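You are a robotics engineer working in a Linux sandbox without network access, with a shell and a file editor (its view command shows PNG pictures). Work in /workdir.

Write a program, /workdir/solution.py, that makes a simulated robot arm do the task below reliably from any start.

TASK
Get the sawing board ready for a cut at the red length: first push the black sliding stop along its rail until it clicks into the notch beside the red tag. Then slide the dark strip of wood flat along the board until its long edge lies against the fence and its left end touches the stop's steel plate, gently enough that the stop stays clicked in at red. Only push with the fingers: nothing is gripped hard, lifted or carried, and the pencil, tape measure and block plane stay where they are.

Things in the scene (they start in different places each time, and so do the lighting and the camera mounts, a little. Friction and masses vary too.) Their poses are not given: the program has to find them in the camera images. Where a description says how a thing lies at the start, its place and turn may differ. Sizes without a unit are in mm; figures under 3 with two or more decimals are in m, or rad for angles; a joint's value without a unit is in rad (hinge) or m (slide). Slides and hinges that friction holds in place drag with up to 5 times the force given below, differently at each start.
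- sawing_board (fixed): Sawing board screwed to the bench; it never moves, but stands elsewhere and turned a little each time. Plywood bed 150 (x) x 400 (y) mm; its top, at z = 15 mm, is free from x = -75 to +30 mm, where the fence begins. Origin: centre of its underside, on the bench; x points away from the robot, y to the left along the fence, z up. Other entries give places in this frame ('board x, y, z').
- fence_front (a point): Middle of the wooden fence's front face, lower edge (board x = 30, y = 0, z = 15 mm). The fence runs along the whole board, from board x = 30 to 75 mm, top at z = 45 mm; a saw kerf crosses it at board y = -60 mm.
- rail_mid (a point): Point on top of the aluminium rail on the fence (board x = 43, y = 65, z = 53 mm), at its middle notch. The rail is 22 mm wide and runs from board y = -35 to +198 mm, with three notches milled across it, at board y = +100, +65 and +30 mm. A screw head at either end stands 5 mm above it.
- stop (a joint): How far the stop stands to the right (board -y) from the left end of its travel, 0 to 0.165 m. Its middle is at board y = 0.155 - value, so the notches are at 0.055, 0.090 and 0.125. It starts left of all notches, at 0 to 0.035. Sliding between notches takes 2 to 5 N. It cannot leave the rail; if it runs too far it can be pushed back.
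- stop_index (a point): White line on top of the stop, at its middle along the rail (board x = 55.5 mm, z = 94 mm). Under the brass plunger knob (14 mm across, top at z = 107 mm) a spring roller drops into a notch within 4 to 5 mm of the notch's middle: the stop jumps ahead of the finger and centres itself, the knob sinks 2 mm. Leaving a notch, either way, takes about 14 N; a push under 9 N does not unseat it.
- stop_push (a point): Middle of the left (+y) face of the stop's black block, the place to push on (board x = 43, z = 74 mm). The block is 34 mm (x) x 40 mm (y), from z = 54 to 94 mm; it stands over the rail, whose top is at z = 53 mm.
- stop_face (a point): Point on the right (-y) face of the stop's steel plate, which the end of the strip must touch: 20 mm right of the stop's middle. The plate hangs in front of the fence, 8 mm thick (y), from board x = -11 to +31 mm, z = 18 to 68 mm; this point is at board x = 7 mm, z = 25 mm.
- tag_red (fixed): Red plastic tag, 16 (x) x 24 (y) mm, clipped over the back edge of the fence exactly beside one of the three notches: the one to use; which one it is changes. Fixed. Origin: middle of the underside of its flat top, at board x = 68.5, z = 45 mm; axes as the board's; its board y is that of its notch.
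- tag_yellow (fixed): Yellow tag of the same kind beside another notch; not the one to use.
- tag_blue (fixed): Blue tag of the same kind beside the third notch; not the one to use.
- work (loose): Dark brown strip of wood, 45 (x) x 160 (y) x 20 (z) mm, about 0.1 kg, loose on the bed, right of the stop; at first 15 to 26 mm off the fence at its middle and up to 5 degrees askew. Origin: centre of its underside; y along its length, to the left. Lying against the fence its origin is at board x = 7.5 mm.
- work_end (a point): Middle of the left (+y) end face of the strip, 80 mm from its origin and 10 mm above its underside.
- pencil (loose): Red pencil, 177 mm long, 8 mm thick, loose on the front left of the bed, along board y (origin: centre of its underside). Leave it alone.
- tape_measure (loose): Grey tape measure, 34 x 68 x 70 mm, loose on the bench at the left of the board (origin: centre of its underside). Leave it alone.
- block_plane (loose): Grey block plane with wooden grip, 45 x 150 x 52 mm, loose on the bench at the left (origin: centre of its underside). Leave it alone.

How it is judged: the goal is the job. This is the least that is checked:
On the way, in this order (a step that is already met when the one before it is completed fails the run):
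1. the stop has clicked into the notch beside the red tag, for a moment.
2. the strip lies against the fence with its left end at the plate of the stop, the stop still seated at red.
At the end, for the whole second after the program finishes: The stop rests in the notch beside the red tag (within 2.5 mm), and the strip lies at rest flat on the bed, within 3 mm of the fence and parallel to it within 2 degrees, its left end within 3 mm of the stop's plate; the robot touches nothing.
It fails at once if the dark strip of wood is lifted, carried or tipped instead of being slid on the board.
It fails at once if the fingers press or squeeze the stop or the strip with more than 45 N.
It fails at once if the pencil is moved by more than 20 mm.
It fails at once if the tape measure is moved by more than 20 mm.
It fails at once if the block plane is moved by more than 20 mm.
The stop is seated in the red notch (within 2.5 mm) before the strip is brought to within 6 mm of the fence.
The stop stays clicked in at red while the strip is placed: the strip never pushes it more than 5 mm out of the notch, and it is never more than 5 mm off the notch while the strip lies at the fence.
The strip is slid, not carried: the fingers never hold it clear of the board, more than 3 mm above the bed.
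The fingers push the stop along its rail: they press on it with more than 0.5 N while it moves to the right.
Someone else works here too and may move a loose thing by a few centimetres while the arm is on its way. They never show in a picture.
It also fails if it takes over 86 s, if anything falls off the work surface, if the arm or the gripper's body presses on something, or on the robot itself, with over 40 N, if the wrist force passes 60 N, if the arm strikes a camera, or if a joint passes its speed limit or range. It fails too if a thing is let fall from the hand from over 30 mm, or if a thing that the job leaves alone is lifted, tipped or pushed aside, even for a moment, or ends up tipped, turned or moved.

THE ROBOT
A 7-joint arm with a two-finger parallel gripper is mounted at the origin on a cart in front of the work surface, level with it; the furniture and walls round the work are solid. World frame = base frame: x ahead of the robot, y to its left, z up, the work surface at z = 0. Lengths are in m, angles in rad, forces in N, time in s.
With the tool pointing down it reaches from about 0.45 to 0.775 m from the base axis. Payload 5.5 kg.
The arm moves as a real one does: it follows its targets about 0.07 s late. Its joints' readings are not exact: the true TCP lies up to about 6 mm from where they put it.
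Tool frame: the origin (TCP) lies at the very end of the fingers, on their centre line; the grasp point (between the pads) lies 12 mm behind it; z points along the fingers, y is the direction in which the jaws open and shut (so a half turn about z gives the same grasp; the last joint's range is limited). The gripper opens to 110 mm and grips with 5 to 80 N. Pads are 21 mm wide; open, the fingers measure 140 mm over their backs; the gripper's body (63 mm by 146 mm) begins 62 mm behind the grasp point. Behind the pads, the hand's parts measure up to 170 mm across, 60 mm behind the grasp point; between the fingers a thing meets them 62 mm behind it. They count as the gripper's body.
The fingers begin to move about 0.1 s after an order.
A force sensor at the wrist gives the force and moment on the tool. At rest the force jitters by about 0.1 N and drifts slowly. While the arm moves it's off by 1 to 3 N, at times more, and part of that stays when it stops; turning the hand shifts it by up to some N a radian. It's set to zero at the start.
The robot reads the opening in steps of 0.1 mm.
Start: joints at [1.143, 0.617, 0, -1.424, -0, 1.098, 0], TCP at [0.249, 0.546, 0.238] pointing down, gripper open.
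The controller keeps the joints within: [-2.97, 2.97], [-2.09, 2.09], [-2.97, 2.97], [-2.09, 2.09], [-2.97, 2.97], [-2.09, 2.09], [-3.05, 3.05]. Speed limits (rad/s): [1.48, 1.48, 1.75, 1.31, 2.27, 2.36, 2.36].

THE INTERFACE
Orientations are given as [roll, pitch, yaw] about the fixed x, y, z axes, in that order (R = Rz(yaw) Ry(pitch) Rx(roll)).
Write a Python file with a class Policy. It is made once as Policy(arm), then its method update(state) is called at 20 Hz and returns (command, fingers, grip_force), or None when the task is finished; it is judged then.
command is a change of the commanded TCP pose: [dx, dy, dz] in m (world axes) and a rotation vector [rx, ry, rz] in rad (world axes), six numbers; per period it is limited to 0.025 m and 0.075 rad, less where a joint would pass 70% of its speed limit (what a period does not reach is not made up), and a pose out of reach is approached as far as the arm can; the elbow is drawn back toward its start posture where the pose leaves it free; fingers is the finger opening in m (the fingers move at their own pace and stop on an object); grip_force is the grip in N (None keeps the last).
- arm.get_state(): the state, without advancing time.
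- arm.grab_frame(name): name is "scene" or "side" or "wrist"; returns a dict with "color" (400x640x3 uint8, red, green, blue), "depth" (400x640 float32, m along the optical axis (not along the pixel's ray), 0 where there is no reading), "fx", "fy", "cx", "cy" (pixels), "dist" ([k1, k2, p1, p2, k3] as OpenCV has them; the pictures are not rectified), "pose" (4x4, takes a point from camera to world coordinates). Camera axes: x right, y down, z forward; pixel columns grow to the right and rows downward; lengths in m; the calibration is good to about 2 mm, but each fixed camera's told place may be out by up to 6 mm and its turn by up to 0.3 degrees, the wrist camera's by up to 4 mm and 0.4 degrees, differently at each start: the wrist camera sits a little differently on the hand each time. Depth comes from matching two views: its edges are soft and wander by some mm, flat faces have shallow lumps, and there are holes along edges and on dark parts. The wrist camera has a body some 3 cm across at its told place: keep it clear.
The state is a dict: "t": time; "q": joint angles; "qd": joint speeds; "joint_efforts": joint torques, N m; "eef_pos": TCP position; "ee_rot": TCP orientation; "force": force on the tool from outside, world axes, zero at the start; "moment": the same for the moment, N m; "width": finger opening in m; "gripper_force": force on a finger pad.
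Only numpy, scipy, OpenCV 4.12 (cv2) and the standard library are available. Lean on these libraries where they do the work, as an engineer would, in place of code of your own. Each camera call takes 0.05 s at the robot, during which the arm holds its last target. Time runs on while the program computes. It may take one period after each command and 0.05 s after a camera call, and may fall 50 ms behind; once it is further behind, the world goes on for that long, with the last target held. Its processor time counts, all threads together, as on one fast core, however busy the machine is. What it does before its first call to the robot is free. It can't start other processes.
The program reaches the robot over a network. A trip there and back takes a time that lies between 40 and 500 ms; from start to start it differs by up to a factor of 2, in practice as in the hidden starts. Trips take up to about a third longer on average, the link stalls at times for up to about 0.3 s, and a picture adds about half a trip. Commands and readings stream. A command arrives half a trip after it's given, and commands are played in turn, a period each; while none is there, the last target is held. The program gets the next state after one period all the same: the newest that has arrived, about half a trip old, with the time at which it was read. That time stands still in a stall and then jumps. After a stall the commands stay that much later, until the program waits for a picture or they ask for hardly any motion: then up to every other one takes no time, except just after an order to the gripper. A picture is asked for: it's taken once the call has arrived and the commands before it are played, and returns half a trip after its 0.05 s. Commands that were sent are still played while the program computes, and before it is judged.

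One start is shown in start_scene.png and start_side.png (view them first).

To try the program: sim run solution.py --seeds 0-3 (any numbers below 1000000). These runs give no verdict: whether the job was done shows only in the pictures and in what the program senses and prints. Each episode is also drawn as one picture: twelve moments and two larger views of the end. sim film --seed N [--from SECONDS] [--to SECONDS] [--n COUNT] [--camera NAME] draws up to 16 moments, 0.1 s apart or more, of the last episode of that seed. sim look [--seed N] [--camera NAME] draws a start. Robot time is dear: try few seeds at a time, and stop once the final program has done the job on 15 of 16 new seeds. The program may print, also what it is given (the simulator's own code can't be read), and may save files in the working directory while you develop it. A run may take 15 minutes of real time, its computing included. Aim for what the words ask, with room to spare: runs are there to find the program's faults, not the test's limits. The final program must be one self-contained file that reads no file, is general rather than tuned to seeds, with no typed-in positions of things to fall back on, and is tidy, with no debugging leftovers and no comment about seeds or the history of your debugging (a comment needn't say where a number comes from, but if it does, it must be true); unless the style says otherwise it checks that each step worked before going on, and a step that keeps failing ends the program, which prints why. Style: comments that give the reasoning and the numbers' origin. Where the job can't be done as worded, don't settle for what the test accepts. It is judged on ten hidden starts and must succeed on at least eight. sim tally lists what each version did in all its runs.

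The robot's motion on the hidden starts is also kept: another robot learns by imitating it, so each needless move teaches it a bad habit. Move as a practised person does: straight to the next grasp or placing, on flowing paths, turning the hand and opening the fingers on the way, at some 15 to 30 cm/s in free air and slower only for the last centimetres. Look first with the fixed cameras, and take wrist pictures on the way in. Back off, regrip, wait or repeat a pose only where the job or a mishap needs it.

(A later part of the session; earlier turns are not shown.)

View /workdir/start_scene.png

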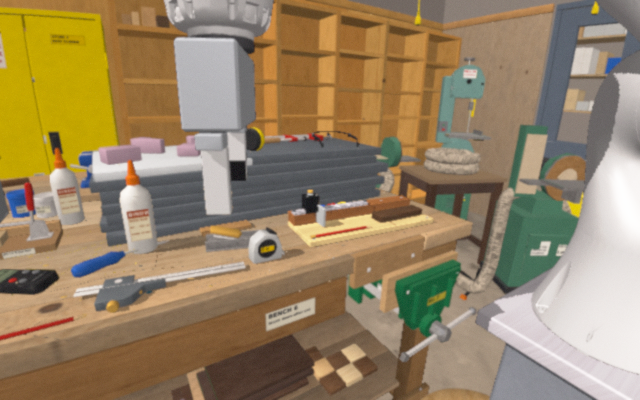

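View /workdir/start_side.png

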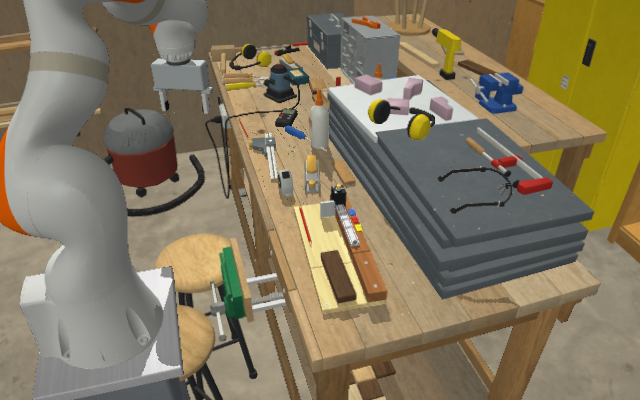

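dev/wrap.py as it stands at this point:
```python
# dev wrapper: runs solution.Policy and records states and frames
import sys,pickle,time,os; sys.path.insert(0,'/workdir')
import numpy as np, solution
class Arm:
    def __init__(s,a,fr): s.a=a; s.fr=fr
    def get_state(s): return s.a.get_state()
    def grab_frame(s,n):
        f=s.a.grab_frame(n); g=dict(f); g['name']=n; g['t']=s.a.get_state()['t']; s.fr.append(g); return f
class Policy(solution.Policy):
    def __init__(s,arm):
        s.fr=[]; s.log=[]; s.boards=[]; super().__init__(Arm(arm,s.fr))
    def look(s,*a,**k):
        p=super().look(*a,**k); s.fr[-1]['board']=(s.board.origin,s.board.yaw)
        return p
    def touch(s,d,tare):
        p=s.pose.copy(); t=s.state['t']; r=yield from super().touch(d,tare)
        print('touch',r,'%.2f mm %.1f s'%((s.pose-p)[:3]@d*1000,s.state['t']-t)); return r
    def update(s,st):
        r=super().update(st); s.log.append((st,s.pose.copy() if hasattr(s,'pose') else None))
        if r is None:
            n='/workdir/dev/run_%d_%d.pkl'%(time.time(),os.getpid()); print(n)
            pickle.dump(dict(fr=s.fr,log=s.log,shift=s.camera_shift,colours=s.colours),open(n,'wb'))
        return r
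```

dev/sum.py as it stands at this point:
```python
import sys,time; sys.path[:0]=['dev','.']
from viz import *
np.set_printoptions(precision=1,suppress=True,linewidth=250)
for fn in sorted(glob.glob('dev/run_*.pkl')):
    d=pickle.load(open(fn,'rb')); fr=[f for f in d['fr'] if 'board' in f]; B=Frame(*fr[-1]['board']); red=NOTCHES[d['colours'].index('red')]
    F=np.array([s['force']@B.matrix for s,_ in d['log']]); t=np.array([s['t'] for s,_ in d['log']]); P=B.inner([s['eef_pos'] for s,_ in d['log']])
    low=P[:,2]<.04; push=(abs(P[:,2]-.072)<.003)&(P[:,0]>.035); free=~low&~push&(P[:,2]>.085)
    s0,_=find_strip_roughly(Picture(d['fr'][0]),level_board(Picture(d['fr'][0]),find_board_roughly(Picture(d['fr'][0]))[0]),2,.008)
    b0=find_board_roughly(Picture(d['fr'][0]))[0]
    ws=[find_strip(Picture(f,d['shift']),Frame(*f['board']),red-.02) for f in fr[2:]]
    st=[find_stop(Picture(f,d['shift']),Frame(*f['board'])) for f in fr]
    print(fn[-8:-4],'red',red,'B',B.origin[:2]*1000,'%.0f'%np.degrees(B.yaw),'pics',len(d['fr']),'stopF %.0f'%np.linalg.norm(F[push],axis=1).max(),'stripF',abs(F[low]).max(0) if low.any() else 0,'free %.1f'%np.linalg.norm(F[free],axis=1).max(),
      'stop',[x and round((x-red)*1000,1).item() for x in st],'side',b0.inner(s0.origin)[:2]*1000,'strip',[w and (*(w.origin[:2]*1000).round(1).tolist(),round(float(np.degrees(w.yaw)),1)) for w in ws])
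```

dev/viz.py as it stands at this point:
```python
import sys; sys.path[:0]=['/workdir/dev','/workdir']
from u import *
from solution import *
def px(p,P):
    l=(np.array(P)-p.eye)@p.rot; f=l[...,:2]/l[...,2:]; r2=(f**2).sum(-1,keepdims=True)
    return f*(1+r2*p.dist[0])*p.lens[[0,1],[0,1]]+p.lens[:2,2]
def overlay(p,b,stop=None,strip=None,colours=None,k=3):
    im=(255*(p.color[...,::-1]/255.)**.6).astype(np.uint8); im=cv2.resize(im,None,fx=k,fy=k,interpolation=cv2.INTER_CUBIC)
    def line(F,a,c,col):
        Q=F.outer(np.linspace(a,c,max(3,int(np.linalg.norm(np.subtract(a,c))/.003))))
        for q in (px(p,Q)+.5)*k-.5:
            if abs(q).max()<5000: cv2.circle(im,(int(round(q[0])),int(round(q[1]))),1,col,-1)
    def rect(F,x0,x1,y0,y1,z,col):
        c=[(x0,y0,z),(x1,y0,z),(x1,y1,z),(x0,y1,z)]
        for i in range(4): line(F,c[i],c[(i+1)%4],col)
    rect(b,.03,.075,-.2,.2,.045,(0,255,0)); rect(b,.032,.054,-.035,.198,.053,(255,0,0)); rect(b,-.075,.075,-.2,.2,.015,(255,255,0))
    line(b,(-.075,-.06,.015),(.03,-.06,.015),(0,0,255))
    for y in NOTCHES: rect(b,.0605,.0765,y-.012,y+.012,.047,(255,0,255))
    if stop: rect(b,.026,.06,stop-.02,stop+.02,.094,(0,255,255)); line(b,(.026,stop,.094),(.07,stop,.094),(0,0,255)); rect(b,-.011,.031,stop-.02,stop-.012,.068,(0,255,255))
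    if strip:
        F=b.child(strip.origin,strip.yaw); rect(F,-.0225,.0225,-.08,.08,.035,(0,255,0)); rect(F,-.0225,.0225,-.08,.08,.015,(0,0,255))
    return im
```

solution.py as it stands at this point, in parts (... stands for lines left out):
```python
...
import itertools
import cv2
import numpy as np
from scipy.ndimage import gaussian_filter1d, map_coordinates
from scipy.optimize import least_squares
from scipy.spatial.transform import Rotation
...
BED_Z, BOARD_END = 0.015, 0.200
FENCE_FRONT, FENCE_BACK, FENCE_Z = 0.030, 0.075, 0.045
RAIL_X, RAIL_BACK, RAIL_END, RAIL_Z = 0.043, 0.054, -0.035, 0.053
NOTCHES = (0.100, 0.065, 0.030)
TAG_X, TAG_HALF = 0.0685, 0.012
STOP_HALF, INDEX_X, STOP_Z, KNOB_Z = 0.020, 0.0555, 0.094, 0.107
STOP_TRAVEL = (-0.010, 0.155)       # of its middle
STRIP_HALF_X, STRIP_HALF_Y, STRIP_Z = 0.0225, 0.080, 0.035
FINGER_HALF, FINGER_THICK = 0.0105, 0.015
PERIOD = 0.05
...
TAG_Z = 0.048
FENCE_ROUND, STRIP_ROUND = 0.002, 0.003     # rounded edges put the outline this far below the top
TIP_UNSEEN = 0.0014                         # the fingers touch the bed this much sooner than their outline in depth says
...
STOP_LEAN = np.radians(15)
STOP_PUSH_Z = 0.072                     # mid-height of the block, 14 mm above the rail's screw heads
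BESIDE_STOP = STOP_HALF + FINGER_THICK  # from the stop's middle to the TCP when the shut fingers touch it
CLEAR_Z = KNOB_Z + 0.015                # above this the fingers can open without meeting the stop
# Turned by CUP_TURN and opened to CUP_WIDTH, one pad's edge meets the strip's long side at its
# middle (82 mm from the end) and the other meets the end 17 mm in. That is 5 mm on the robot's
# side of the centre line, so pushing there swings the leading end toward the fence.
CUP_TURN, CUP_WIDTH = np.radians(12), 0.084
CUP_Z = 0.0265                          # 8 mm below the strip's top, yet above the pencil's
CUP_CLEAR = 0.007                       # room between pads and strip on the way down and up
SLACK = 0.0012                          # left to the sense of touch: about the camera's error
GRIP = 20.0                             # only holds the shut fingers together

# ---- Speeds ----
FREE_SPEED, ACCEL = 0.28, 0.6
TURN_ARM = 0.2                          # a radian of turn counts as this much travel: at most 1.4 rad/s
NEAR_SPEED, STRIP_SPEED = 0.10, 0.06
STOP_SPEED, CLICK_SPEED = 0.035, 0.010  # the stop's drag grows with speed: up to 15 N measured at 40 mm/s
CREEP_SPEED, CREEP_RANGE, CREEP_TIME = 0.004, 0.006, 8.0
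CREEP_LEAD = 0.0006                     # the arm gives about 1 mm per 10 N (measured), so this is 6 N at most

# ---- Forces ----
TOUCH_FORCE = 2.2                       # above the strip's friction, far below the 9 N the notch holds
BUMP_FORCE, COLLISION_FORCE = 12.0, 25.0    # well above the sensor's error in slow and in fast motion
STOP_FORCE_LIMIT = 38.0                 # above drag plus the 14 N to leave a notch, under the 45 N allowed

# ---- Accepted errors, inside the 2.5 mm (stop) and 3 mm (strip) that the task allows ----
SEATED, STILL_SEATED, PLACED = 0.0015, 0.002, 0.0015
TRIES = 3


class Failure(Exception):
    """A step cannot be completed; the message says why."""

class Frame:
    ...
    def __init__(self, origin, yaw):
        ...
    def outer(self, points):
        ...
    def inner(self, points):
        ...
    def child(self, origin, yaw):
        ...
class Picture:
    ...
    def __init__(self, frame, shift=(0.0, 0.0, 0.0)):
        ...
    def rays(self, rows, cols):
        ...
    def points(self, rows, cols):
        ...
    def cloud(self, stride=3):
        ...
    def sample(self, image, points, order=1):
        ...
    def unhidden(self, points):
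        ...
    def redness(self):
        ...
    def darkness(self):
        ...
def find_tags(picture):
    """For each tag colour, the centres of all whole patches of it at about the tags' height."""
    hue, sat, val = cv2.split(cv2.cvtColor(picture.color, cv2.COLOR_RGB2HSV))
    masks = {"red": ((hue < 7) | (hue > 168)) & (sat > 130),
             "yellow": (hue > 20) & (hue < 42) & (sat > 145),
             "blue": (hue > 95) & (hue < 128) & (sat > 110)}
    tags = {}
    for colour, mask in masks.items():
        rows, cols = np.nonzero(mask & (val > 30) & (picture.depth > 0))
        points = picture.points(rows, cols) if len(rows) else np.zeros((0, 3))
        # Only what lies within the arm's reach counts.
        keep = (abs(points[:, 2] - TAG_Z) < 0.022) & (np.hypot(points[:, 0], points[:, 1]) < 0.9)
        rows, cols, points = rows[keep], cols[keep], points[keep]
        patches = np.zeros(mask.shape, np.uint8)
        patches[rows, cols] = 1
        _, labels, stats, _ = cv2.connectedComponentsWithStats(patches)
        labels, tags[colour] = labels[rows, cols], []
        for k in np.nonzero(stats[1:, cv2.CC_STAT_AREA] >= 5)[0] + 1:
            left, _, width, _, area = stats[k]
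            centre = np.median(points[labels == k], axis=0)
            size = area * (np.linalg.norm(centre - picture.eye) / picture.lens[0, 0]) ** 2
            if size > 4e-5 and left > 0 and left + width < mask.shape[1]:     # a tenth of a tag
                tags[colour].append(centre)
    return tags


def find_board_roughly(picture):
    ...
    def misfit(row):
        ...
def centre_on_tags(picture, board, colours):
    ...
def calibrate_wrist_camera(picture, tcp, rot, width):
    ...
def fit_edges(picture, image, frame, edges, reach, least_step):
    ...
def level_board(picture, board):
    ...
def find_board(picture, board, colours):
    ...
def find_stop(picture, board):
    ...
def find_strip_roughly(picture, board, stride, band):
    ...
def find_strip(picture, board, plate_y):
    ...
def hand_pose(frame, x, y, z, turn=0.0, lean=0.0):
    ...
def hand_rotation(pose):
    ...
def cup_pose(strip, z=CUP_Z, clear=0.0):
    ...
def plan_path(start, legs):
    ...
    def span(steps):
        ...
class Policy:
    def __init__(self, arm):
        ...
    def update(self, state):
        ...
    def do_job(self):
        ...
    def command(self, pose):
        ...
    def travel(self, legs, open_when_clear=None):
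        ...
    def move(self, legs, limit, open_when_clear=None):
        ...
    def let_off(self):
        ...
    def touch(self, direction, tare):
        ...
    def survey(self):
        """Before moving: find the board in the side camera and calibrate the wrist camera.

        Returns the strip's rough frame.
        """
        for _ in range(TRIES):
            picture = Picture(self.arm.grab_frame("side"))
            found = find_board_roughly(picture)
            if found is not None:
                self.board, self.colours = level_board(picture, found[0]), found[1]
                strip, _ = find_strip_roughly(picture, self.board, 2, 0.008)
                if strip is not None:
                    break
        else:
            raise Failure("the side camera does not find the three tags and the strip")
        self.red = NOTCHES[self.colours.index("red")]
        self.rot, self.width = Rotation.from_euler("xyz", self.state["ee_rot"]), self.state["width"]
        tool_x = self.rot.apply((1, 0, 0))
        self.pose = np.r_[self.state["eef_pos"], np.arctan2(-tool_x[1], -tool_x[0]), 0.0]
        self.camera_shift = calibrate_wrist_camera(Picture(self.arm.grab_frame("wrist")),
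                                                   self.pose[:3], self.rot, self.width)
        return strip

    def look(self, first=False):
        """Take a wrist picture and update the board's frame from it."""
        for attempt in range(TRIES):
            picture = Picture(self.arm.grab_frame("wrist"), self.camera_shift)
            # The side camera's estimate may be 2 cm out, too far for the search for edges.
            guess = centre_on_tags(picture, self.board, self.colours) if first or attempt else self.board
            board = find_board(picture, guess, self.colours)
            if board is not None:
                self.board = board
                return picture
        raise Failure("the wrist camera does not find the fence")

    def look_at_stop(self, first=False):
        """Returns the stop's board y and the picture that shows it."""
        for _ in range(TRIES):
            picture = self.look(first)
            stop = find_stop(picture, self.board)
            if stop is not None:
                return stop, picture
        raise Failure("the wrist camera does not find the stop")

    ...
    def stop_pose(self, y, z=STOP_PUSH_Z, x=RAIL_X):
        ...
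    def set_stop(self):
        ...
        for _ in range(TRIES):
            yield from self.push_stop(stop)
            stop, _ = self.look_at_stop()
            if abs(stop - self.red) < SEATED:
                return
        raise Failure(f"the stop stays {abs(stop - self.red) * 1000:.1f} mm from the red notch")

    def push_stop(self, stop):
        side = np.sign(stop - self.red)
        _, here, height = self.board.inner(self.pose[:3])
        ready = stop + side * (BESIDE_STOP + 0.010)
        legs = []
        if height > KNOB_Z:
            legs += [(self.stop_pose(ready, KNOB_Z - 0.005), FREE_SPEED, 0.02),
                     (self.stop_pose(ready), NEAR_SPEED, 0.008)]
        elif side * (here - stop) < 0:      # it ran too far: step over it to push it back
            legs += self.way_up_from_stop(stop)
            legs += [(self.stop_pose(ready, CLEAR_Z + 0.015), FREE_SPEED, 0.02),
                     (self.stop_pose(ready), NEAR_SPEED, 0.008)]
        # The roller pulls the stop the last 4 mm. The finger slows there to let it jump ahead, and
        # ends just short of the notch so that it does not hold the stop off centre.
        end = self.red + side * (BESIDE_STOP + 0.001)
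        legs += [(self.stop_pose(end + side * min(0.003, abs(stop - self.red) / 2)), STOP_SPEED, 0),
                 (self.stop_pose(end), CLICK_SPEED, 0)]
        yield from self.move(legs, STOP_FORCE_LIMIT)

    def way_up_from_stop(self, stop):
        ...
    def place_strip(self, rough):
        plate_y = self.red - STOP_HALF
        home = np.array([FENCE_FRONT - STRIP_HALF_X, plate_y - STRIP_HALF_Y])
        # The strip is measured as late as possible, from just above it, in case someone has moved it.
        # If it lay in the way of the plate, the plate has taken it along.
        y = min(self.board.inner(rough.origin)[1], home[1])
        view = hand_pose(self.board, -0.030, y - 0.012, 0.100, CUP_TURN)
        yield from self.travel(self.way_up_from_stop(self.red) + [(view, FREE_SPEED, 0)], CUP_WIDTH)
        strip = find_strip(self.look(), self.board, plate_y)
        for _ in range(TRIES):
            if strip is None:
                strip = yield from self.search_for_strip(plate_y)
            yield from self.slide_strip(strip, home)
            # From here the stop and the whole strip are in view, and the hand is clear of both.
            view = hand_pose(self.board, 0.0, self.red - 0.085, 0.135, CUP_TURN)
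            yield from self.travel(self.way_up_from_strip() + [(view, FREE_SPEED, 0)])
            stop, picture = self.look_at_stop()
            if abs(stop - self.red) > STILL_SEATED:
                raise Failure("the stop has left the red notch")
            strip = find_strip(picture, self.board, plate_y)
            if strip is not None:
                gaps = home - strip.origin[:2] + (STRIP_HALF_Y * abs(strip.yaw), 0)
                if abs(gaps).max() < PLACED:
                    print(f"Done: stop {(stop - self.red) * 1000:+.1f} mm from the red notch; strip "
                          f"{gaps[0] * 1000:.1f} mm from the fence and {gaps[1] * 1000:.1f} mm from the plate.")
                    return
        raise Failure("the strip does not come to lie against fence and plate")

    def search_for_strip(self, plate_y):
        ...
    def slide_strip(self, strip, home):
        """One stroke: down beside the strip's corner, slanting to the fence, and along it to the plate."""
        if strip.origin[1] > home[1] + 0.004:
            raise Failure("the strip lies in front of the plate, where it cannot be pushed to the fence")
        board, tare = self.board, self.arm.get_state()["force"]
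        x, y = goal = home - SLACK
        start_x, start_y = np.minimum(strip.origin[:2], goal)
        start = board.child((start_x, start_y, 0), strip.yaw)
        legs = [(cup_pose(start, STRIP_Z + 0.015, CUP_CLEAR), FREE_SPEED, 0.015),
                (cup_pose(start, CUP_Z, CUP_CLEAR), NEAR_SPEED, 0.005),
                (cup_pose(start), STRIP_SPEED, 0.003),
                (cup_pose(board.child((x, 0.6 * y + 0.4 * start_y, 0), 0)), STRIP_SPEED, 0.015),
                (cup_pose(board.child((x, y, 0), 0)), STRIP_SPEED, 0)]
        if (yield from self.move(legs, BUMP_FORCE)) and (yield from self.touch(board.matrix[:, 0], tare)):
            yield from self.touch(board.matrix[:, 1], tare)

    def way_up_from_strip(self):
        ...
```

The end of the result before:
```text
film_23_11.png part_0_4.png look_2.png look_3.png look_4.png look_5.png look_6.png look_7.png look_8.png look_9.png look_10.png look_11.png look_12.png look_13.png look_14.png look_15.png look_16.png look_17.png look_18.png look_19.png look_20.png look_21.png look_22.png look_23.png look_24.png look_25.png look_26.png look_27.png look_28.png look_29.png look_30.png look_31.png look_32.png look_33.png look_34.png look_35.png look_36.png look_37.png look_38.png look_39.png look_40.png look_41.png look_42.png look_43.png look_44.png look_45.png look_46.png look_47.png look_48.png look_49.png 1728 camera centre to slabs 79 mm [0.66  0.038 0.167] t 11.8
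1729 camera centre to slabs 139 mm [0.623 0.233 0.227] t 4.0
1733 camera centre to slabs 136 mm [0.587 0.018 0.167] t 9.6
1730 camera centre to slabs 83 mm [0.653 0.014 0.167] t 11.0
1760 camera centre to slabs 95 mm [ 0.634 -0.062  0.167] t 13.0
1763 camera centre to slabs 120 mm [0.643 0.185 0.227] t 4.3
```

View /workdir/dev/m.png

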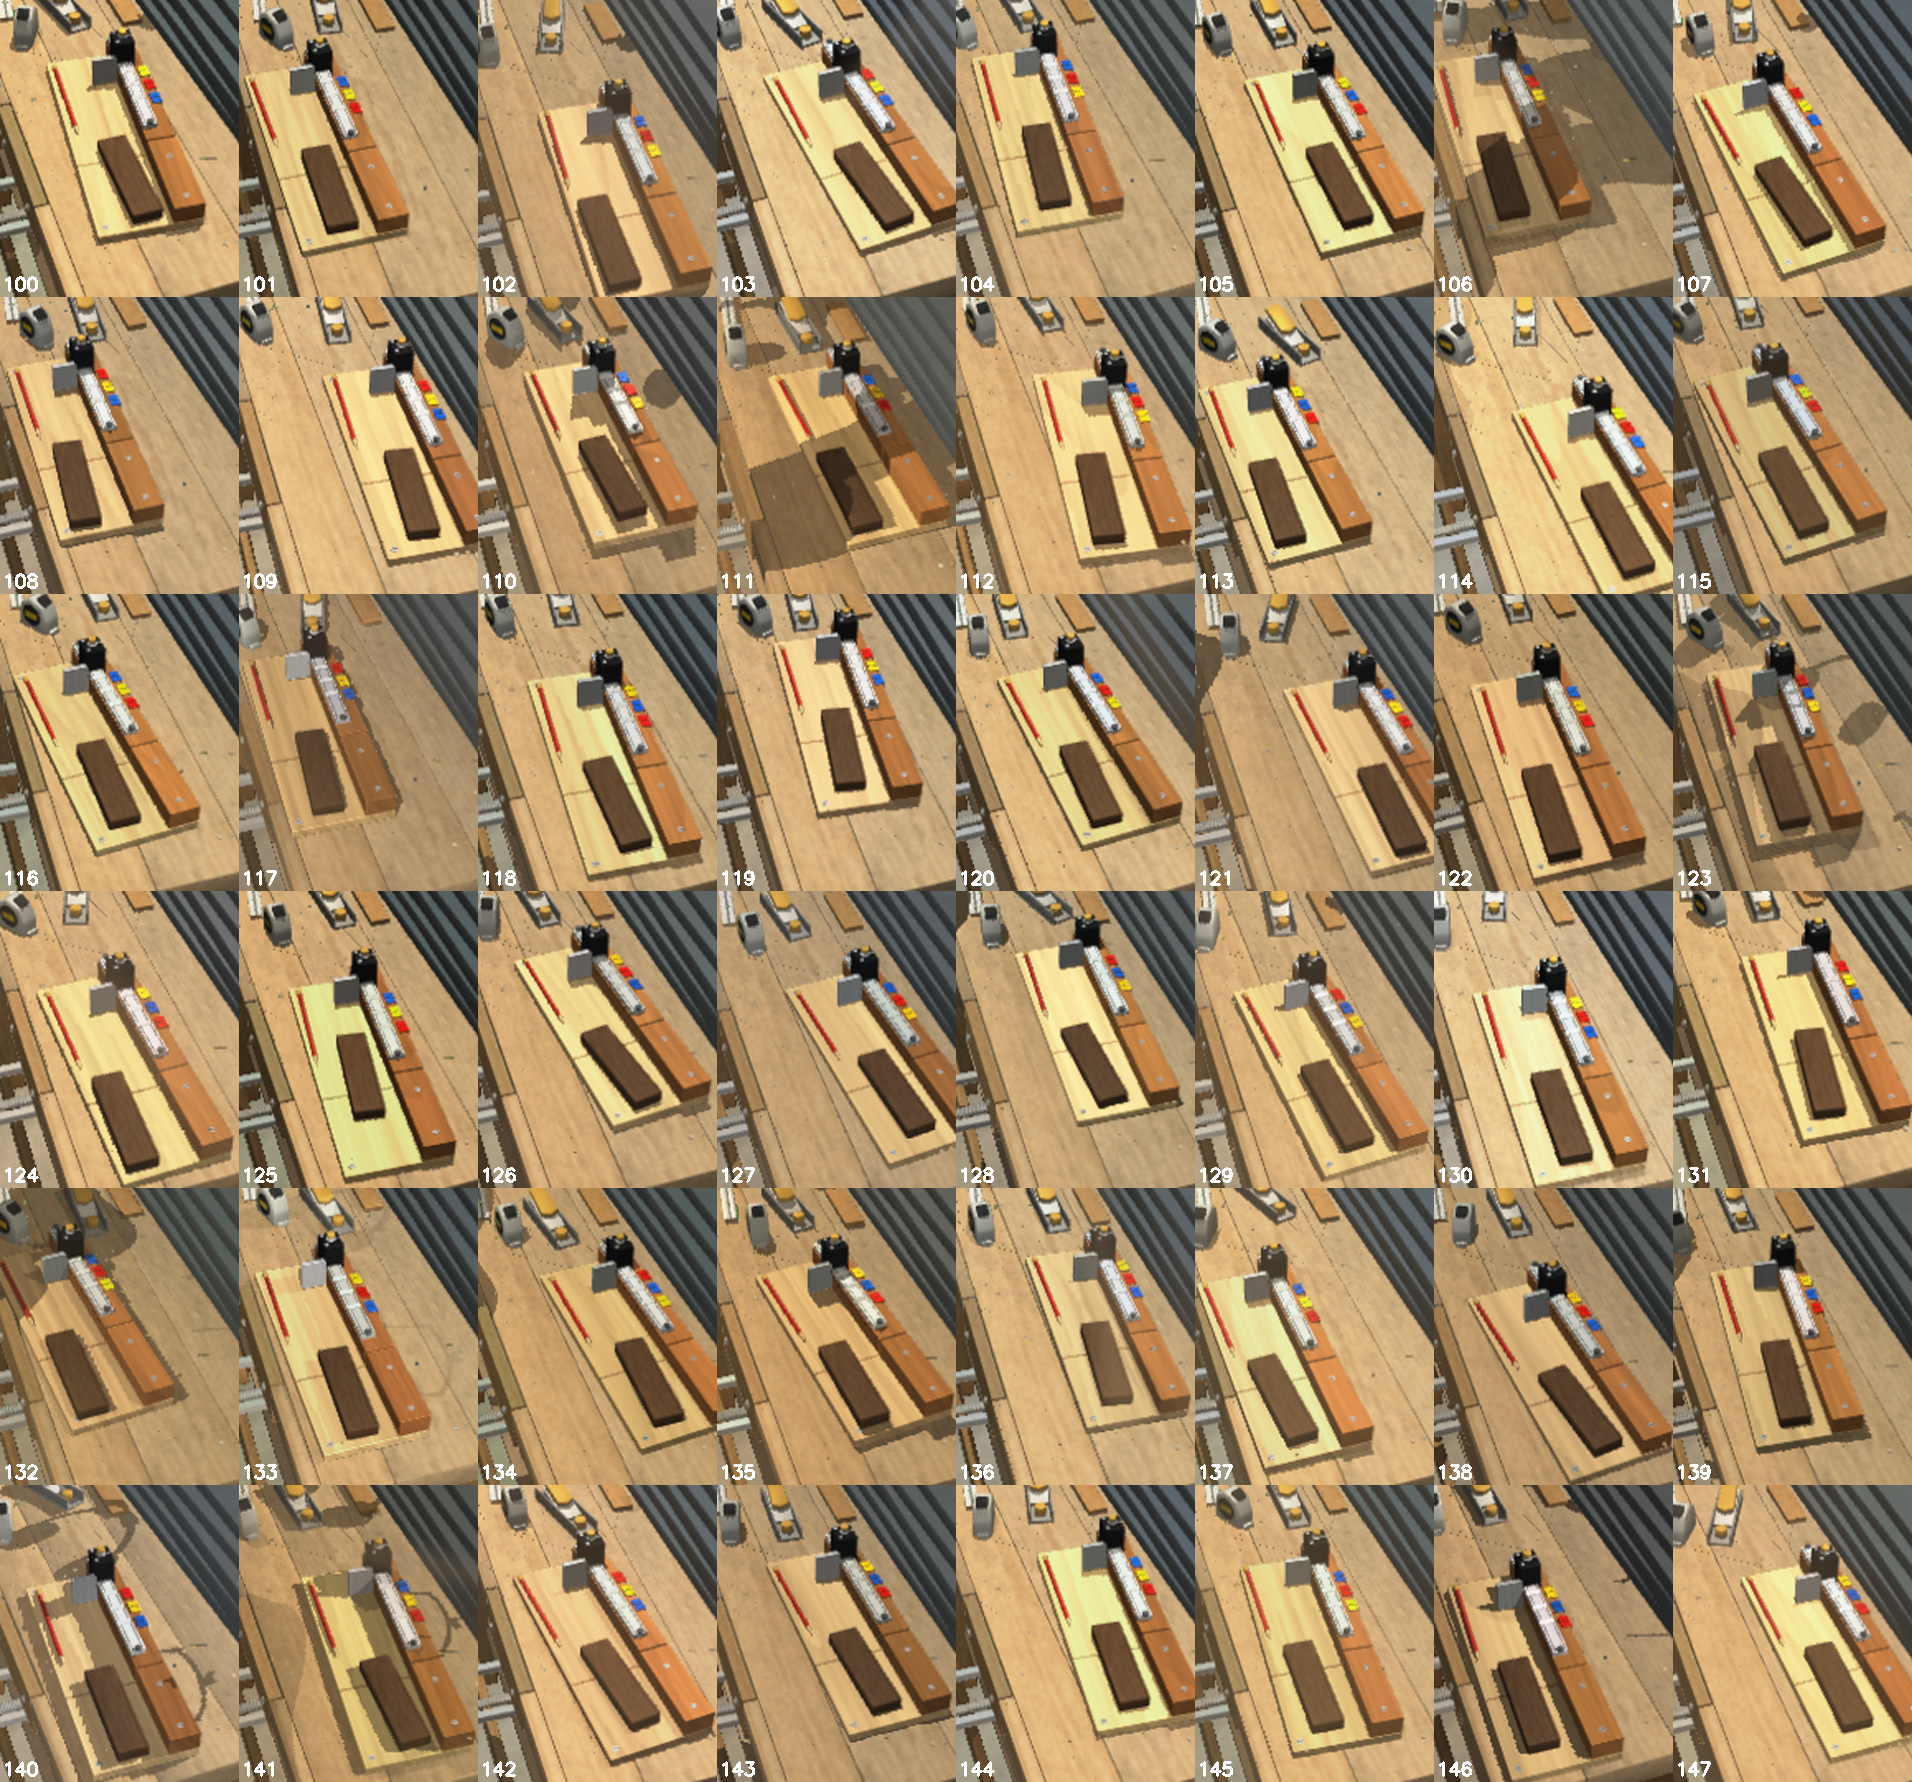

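```bash
cd /workdir; python3 - <<'E'
s=open('solution.py').read()
s=s.replace("""    masks = {"red": ((hue < 7) | (hue > 168)) & (sat > 130),
             "yellow": (hue > 20) & (hue < 42) & (sat > 145),
             "blue": (hue > 95) & (hue < 128) & (sat > 110)}""","""    # Glare washes the tags out, so it is mainly hue and height that tell them from the wood.
    masks = {"red": ((hue < 7) | (hue > 168)) & (sat > 90),
             "yellow": (hue > 20) & (hue < 42) & (sat > 110),
             "blue": (hue > 95) & (hue < 135) & (sat > 60)}""")
s=s.replace("SLACK = 0.0012 ","SLACK = 0.0007 ")
s=s.replace("SEATED, STILL_SEATED, PLACED = 0.0015, 0.002, 0.0015","SEATED, PLACED = 0.002, 0.0015").replace("STILL_SEATED","SEATED")
s=s.replace("(BESIDE_STOP + 0.001)","(BESIDE_STOP + 0.0005)")
open('solution.py','w').write(s)
E
mv dev/run_*.pkl dev/old/; sim run dev/wrap.py --seeds 102,106,111,117,124,125,136,141 | grep -v drawn; python3 dev/sum.py
```

```text
seed 102: ran (16.86 s)
  peaks (forces smoothed over 0.04 s; joint_speed as a share of its limit): {'wrist_N': 19.53, 'joint_speed': 0.4}
  printed:
    touch True 1.74 mm 1.3 s
    touch True 1.69 mm 1.2 s
    Done: stop +0.5 mm from the red notch; strip -0.2 mm from the fence and 0.3 mm from the plate.
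    /workdir/dev/run_1799219194_2393.pkl
seed 106: ran (15.77 s)
  peaks (forces smoothed over 0.04 s; joint_speed as a share of its limit): {'wrist_N': 20.63, 'joint_speed': 0.47}
  printed:
    touch True 1.10 mm 0.9 s
    touch True 1.35 mm 0.9 s
    Done: stop +0.2 mm from the red notch; strip -0.1 mm from the fence and -0.2 mm from the plate.
    /workdir/dev/run_1799219194_2399.pkl
seed 111: ran (16.32 s)
  peaks (forces smoothed over 0.04 s; joint_speed as a share of its limit): {'wrist_N': 24.69, 'joint_speed': 0.37}
  printed:
    touch True 0.99 mm 0.8 s
    touch True 1.52 mm 1.1 s
    Done: stop +0.7 mm from the red notch; strip -0.1 mm from the fence and -0.4 mm from the plate.
    /workdir/dev/run_1799219194_2395.pkl
seed 117: ran (16.3 s, 0.07 s of it while the program computed)
  peaks (forces smoothed over 0.04 s; joint_speed as a share of its limit): {'wrist_N': 13.4, 'joint_speed': 0.45}
  printed:
    touch True 1.20 mm 1.0 s
    touch True 1.98 mm 1.5 s
    Done: stop +0.2 mm from the red notch; strip -0.2 mm from the fence and -0.4 mm from the plate.
    /workdir/dev/run_1799219194_2398.pkl
seed 124: ran (16.38 s)
  peaks (forces smoothed over 0.04 s; joint_speed as a share of its limit): {'wrist_N': 25.5, 'joint_speed': 0.4}
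  printed:
    touch True 1.16 mm 0.8 s
    touch True 1.51 mm 1.0 s
    Done: stop +1.0 mm from the red notch; strip -0.2 mm from the fence and -0.3 mm from the plate.
    /workdir/dev/run_1799219210_2426.pkl
seed 125: ran (15.6 s, 0.12 s of it while the program computed)
  peaks (forces smoothed over 0.04 s; joint_speed as a share of its limit): {'wrist_N': 22.39, 'joint_speed': 0.4}
  printed:
    touch True 0.72 mm 0.8 s
    touch True 1.03 mm 0.7 s
    Done: stop +0.2 mm from the red notch; strip -0.3 mm from the fence and -0.5 mm from the plate.
    /workdir/dev/run_1799219210_2429.pkl
seed 136: ran (15.52 s, 0.06 s of it while the program computed)
  peaks (forces smoothed over 0.04 s; joint_speed as a share of its limit): {'wrist_N': 21.73, 'joint_speed': 0.37}
  printed:
    touch True 0.84 mm 0.8 s
    touch True 1.32 mm 0.9 s
    Done: stop +0.3 mm from the red notch; strip -0.0 mm from the fence and -0.3 mm from the plate.
    /workdir/dev/run_1799219212_2431.pkl
seed 141: ran (16.61 s)
  peaks (forces smoothed over 0.04 s; joint_speed as a share of its limit): {'wrist_N': 21.66, 'joint_speed': 0.39}
  printed:
    touch True 1.13 mm 1.1 s
    touch True 1.78 mm 1.1 s
    Done: stop +0.6 mm from the red notch; strip 0.4 mm from the fence and 0.1 mm from the plate.
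    /workdir/dev/run_1799219210_2435.pkl
8 run
2393 red 0.065 B [580.4   0.2] -1 pics 6 stopF 22 stripF [5.4 3.9 3.3] free 5.1 stop [70.2, 0.3, None, 0.5] side [ -39.5 -112.5] strip [(-40.1, -106.8, 1.0), (7.7, -35.3, 0.0)]
2395 red 0.03 B [596.8 105. ] 3 pics 6 stopF 26 stripF [5.6 5.  3.6] free 5.0 stop [103.7, 0.8, None, 0.7] side [ -43.8 -111.1] strip [(-41.9, -108.1, 0.3), (7.7, -69.6, 0.1)]
2398 red 0.1 B [511.6 117. ] -1 pics 6 stopF 14 stripF [5.2 4.9 3.1] free 3.9 stop [44.1, 0.9, None, 0.2] side [ -15.1 -108.7] strip [(-13.1, -103.5, -3.7), (7.8, 0.4, -0.1)]
2399 red 0.065 B [511.  104.8] 0 pics 6 stopF 22 stripF [4.8 4.8 3.1] free 8.3 stop [76.2, -0.3, None, 0.2] side [ -27.3 -108.6] strip [(-25.3, -101.4, -2.4), (7.7, -34.8, 0.1)]
2426 red 0.03 B [542.4   2.8] 4 pics 6 stopF 27 stripF [5.  4.6 2.6] free 4.4 stop [100.5, 1.7, None, 1.0] side [ -41.6 -112.4] strip [(-40.4, -108.2, -2.6), (7.7, -69.7, -0.0)]
2429 red 0.03 B [547.6  21.4] -3 pics 6 stopF 24 stripF [4.2 4.3 2.8] free 3.3 stop [125.2, 0.0, None, 0.2] side [-14.1 -36.8] strip [(-12.6, -69.8, -4.3), (7.9, -69.5, -0.0)]
2435 red 0.03 B [588.  21.] -3 pics 6 stopF 24 stripF [4.7 3.7 3. ] free 6.6 stop [120.0, 0.2, None, 0.6] side [  -8.  -107.9] strip [(-8.3, -105.3, 4.5), (7.2, -70.1, -0.1)]
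2431 red 0.065 B [606.2  96.7] -1 pics 6 stopF 24 stripF [5.6 4.6 3.6] free 8.4 stop [67.4, -0.1, None, 0.3] side [-20.8 -96.7] strip [(-16.3, -90.6, -3.9), (7.6, -34.7, 0.0)]
```

```bash
cd /workdir; cat > dev/v13.py <<'E'
import sys; sys.path[:0]=['dev','.']
from viz import *
import solution
np.set_printoptions(precision=0,suppress=True,linewidth=250)
def pencil(p,b,st):
    h,s,v=cv2.split(cv2.cvtColor(p.color,cv2.COLOR_RGB2HSV)); r,c=np.nonzero(((h<7)|(h>170))&(s>110)&(v>25))
    ray=p.rays(r,c); P=b.inner(p.eye+ray*((b.origin[2]+.021-p.eye[2])/ray[:,2:])); P=P[(P[:,0]>-.1)&(P[:,0]<-.02)&(abs(P[:,1]-.08)<.13)]
    return np.array([np.median(P[:,0]),np.percentile(P[:,1],.5)])*1000 if len(P)>20 else None
ims=[]
for fn in sorted(glob.glob('dev/old/run_*.pkl')+glob.glob('dev/run_*.pkl')):
    d=pickle.load(open(fn,'rb')); p=Picture(d['fr'][0]); b,c=find_board_roughly(p); b=level_board(p,b); assert c==d['colours']
    tg=find_tags(p); hsv=cv2.cvtColor(p.color,cv2.COLOR_RGB2HSV); o=''
    for k,y in zip(c,NOTCHES):
        q=min(tg[k],key=lambda q:np.linalg.norm(b.inner(q)-(TAG_X,y,TAG_Z))); u,v=px(p,q).round().astype(int); o+=' %s%s n%d'%(k[0],np.median(hsv[v-1:v+2,u-1:u+2].reshape(-1,3),0),len(tg[k]))
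    pen=[pencil(p,b,1)]+[pencil(Picture(f,d['shift']),Frame(*f['board']),2) for f in d['fr'][4:] if 'board' in f]
    print(fn[-8:-4],o,'pencil',*pen)
    if 'old' not in fn: ims.append(np.hstack([cv2.resize(f['color'][...,::-1],None,fx=.72,fy=.72,interpolation=cv2.INTER_AREA) for f in d['fr'][2:6]]))
cv2.imwrite('dev/m.png',np.vstack(ims))
E
python3 dev/v13.py
```

View /workdir/dev/m.png

```text
1247  y[ 26. 226. 235.] n1 r[  1. 223. 222.] n1 b[108. 206. 172.] n1 pencil [-61.  28.] [-59.  27.] [-58.  28.]
1249  r[  1. 227. 221.] n1 b[107. 208. 185.] n1 y[ 27. 233. 241.] n1 pencil [-60.  36.] [-56.  31.] [-56.  33.]
1342  r[  2. 210. 204.] n1 b[109. 180. 176.] n1 y[ 31. 211. 198.] n2 pencil [-61.  24.] None None
1336  b[109. 184. 209.] n1 r[  1. 207. 224.] n1 y[ 27. 214. 246.] n2 pencil [-61.  28.] [-55.  29.] [-56.  30.]
1338  b[108. 209. 160.] n1 y[ 24. 226. 228.] n3 r[  1. 227. 203.] n1 pencil [-64.  23.] None [-61.  23.] [-61.  26.]
1341  y[ 31. 226. 222.] n3 r[  1. 225. 222.] n1 b[108. 210. 202.] n1 pencil [-60.  21.] [-56.  19.] [-57.  19.]
1370  b[109. 215. 186.] n1 r[  1. 229. 224.] n1 y[ 30. 229. 214.] n2 pencil [-65.  27.] None [-61.  26.] [-62.  26.]
1378  b[111. 176. 228.] n1 y[ 30. 203. 229.] n2 r[  3. 204. 234.] n1 pencil [-67.  17.]
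1728  r[  2. 210. 204.] n1 b[109. 180. 176.] n1 y[ 31. 211. 198.] n2 pencil [-61.  24.] [-59.  20.] [-59.  21.]
1729  b[111. 176. 228.] n1 y[ 30. 203. 229.] n2 r[  3. 204. 234.] n1 pencil [-67.  17.] [-62.  18.] [-62.  38.]
1733  r[  3. 204. 219.] n1 y[ 27. 209. 241.] n3 b[111. 166. 198.] n1 pencil [-59.  36.] [-55.  33.] [-56.  34.]
1730  b[110. 159. 176.] n1 r[  3. 205. 216.] n1 y[ 31. 207. 229.] n2 pencil [-64.  25.] [-61.  22.] [-60.  23.]
1760  b[111. 152. 165.] n1 r[  3. 201. 197.] n1 y[ 25. 211. 229.] n1 pencil [-60.  28.] [-58.  26.] [-57.  26.]
1763  y[ 27. 207. 240.] n1 b[111. 163. 193.] n1 r[  3. 195. 214.] n1 pencil [-62.  24.] [-61.  23.] [-59.  32.]
2393  b[111. 157. 179.] n1 r[  3. 194. 196.] n1 y[ 26. 202. 235.] n1 pencil [-64.  30.] [-63.  28.] [-62.  29.]
2395  b[108. 206. 157.] n1 y[ 23. 224. 141.] n1 r[  1. 222. 127.] n1 pencil [-60.  26.] [-55.  24.] [-57.  26.]
2398  r[  2. 205. 174.] n1 y[ 24. 215. 219.] n2 b[111. 165. 155.] n1 pencil [-62.  32.] [-59.  28.] [-58.  30.]
2399  b[110. 158. 122.] n1 r[  2. 208. 200.] n1 y[ 25. 213. 222.] n1 pencil [-63.  21.] [-63.  20.] [-60.  20.]
2426  y[ 27. 204. 245.] n2 b[113. 139. 180.] n1 r[  4. 192. 216.] n1 pencil [-63.  25.] [-60.  22.] [-60.  28.]
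2429  b[109. 212. 199.] n1 y[ 31. 226. 213.] n3 r[  1. 229. 217.] n1 pencil [-64.  26.] [-64.  24.] [-62.  38.]
2435  b[110. 160. 143.] n1 y[ 24. 219. 225.] n2 r[  2. 210. 181.] n1 pencil [-64.  24.] [-61.  20.] [-61.  33.]
2431  y[ 28. 198. 217.] n2 r[  2. 203. 230.] n1 b[111. 185. 218.] n1 pencil [-62.  28.] [-57.  27.] [-58.  28.]
```

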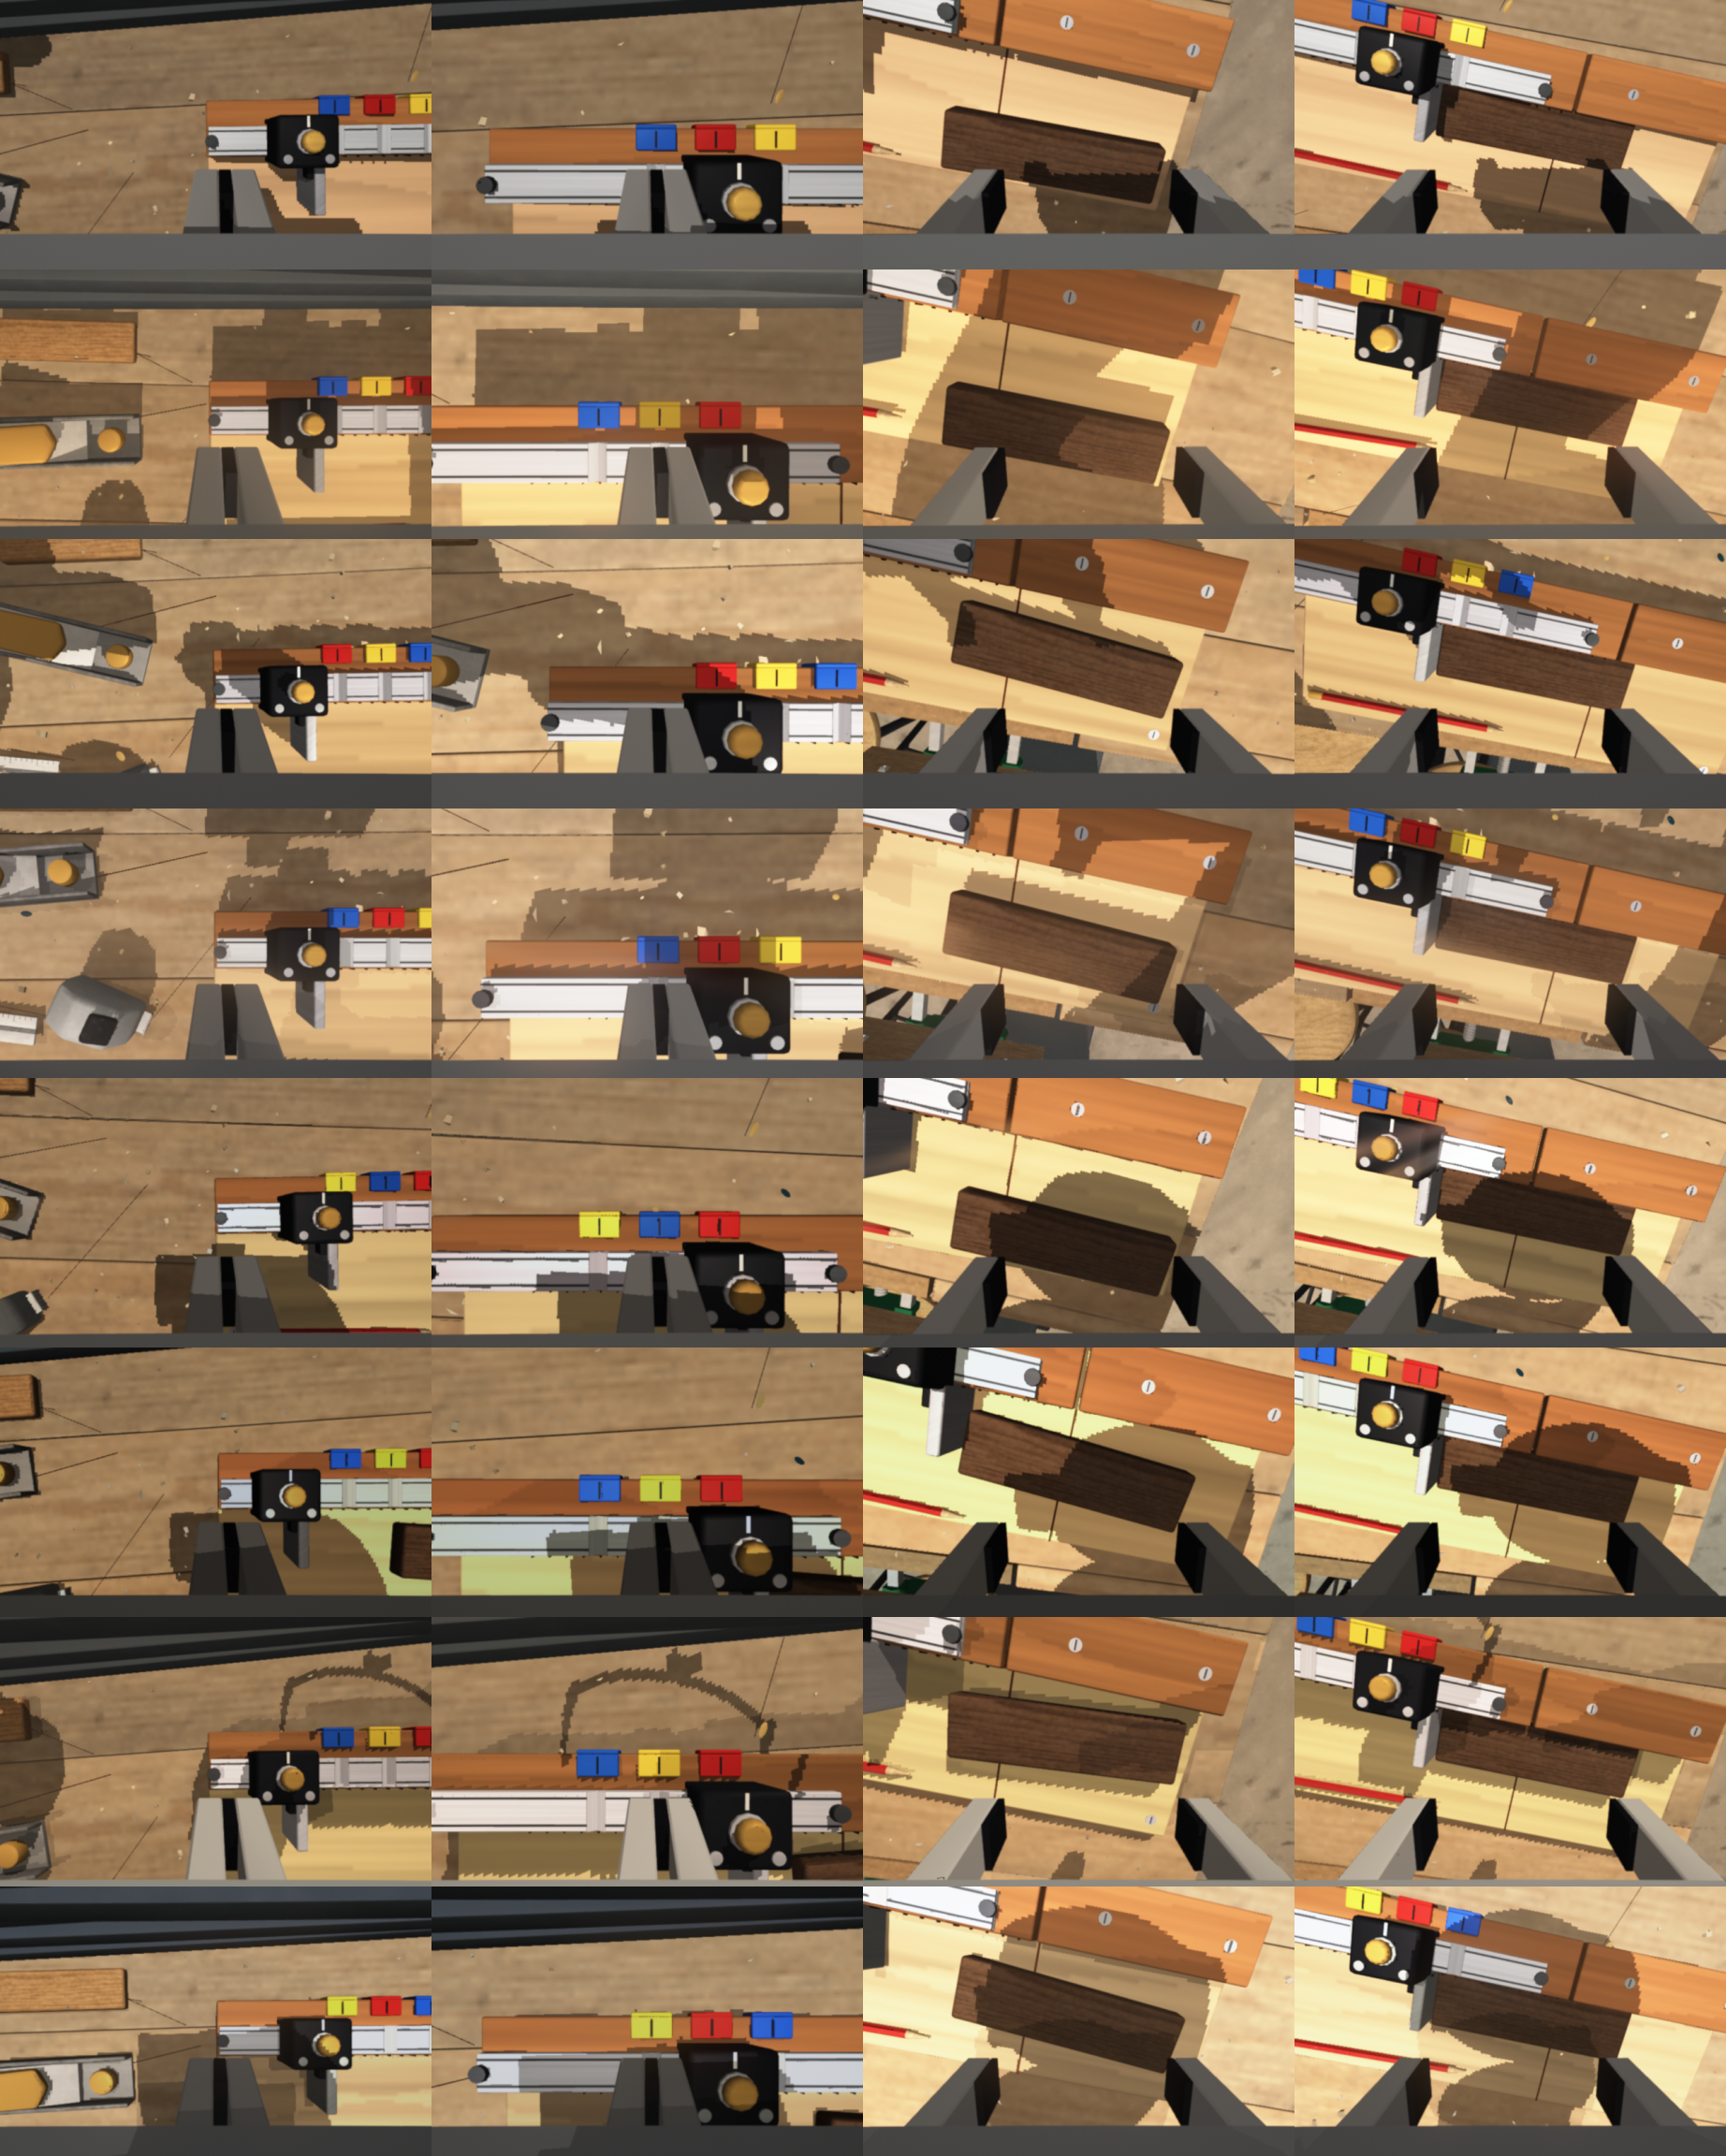

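```bash
cd /workdir; python3 - <<'E'
s=open('solution.py').read()
s=s.replace('(hue > 20) & (hue < 42)','(hue > 18) & (hue < 42)')
s=s.replace("                self.board = board\n                return picture","                self.board, self.state = board, self.arm.get_state()\n                return picture")
s=s.replace('board, tare = self.board, self.arm.get_state()["force"]','board, tare = self.board, self.state["force"]       # read at rest, touching nothing')
s=s.replace("""        for _ in range(TRIES):
            yield from self.push_stop(stop)
""","""        for attempt in range(TRIES):
            yield from self.push_stop(stop, STOP_SPEED / (1 + attempt))
""").replace("def push_stop(self, stop):","def push_stop(self, stop, speed):").replace("/ 2)), STOP_SPEED, 0),","/ 2)), speed, 0),")
s=s.replace("""        legs = [(cup_pose(start, STRIP_Z + 0.015""","""        # Mostly toward the fence first, which takes the leading corner away from the pencil.
        meet_y = start_y + 0.6 * min(y - start_y, x - start_x)
        legs = [(cup_pose(start, STRIP_Z + 0.015""").replace("(x, 0.6 * y + 0.4 * start_y, 0)","(x, meet_y, 0)")
s=s.replace("""        if (yield from self.move(legs, BUMP_FORCE))""","""        # After a bump or a missed touch, the picture taken next decides what is left to do.
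        if (yield from self.move(legs, BUMP_FORCE))""")
open('solution.py','w').write(s)
E
cat > dev/faults.py <<'E'
import sys; sys.path[:0]=['/workdir','/workdir/dev']
import numpy as np, solution, wrap
from solution import *
class Policy(wrap.Policy):
    n=0; m=0
    def survey(s):
        r=super().survey(); return r.child((0,-.09,0),0)
    def push_stop(s,stop,v):
        red=s.red; s.n+=1; print('push from %.1f'%((stop-red)*1000))
        if s.n==1: s.red-=.013
        yield from super().push_stop(stop,v); s.red=red
    def search_for_strip(s,y):
        print('search'); return (yield from super().search_for_strip(y))
    def slide_strip(s,strip,home):
        s.m+=1; print('slide from',strip.origin*1000,np.degrees(strip.yaw))
        if s.m==1:
            solution.CREEP_RANGE=.0005; home=home-(.005,.008)
        yield from super().slide_strip(strip,home); solution.CREEP_RANGE=.006
E
mv dev/run_*.pkl dev/old/; sim run dev/faults.py --seeds 20,21
```

```text
seed 20: ran (24.37 s, 0.11 s of it while the program computed)
  peaks (forces smoothed over 0.04 s; joint_speed as a share of its limit): {'wrist_N': 23.55, 'joint_speed': 0.4}
  printed:
    push from 89.8
    push from -10.5
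    search
    slide from [ -28.26185772 -108.09842996    0.        ] 1.2148843491985595
    touch False 0.92 mm 0.3 s
    slide from [  3.43709746 -42.88633637   0.        ] -1.2431585583732088
    touch True 1.08 mm 0.8 s
    touch True 0.28 mm 0.4 s
    Done: stop -0.4 mm from the red notch; strip -0.3 mm from the fence and -0.4 mm from the plate.
    /workdir/dev/run_1799219324_2571.pkl
seed 21: ran (24.81 s, 0.2 s of it while the program computed)
  peaks (forces smoothed over 0.04 s; joint_speed as a share of its limit): {'wrist_N': 26.49, 'joint_speed': 0.39}
  printed:
    push from 118.6
    push from -11.2
    search
    slide from [ -6.78989494 -89.66609086   0.        ] 1.6130074107404833
    touch False 1.09 mm 0.4 s
    search
    slide from [  3.0721911  -79.42495016   0.        ] -1.7144641852277778
    touch True 0.45 mm 0.6 s
    touch True 1.46 mm 0.9 s
    Done: stop +0.2 mm from the red notch; strip 0.1 mm from the fence and 0.7 mm from the plate.
    /workdir/dev/run_1799219325_2572.pkl
seed 20 drawn, picture: /workdir/pics/film_33_20.png
seed 21 drawn, picture: /workdir/pics/film_33_21.png
2 run
```

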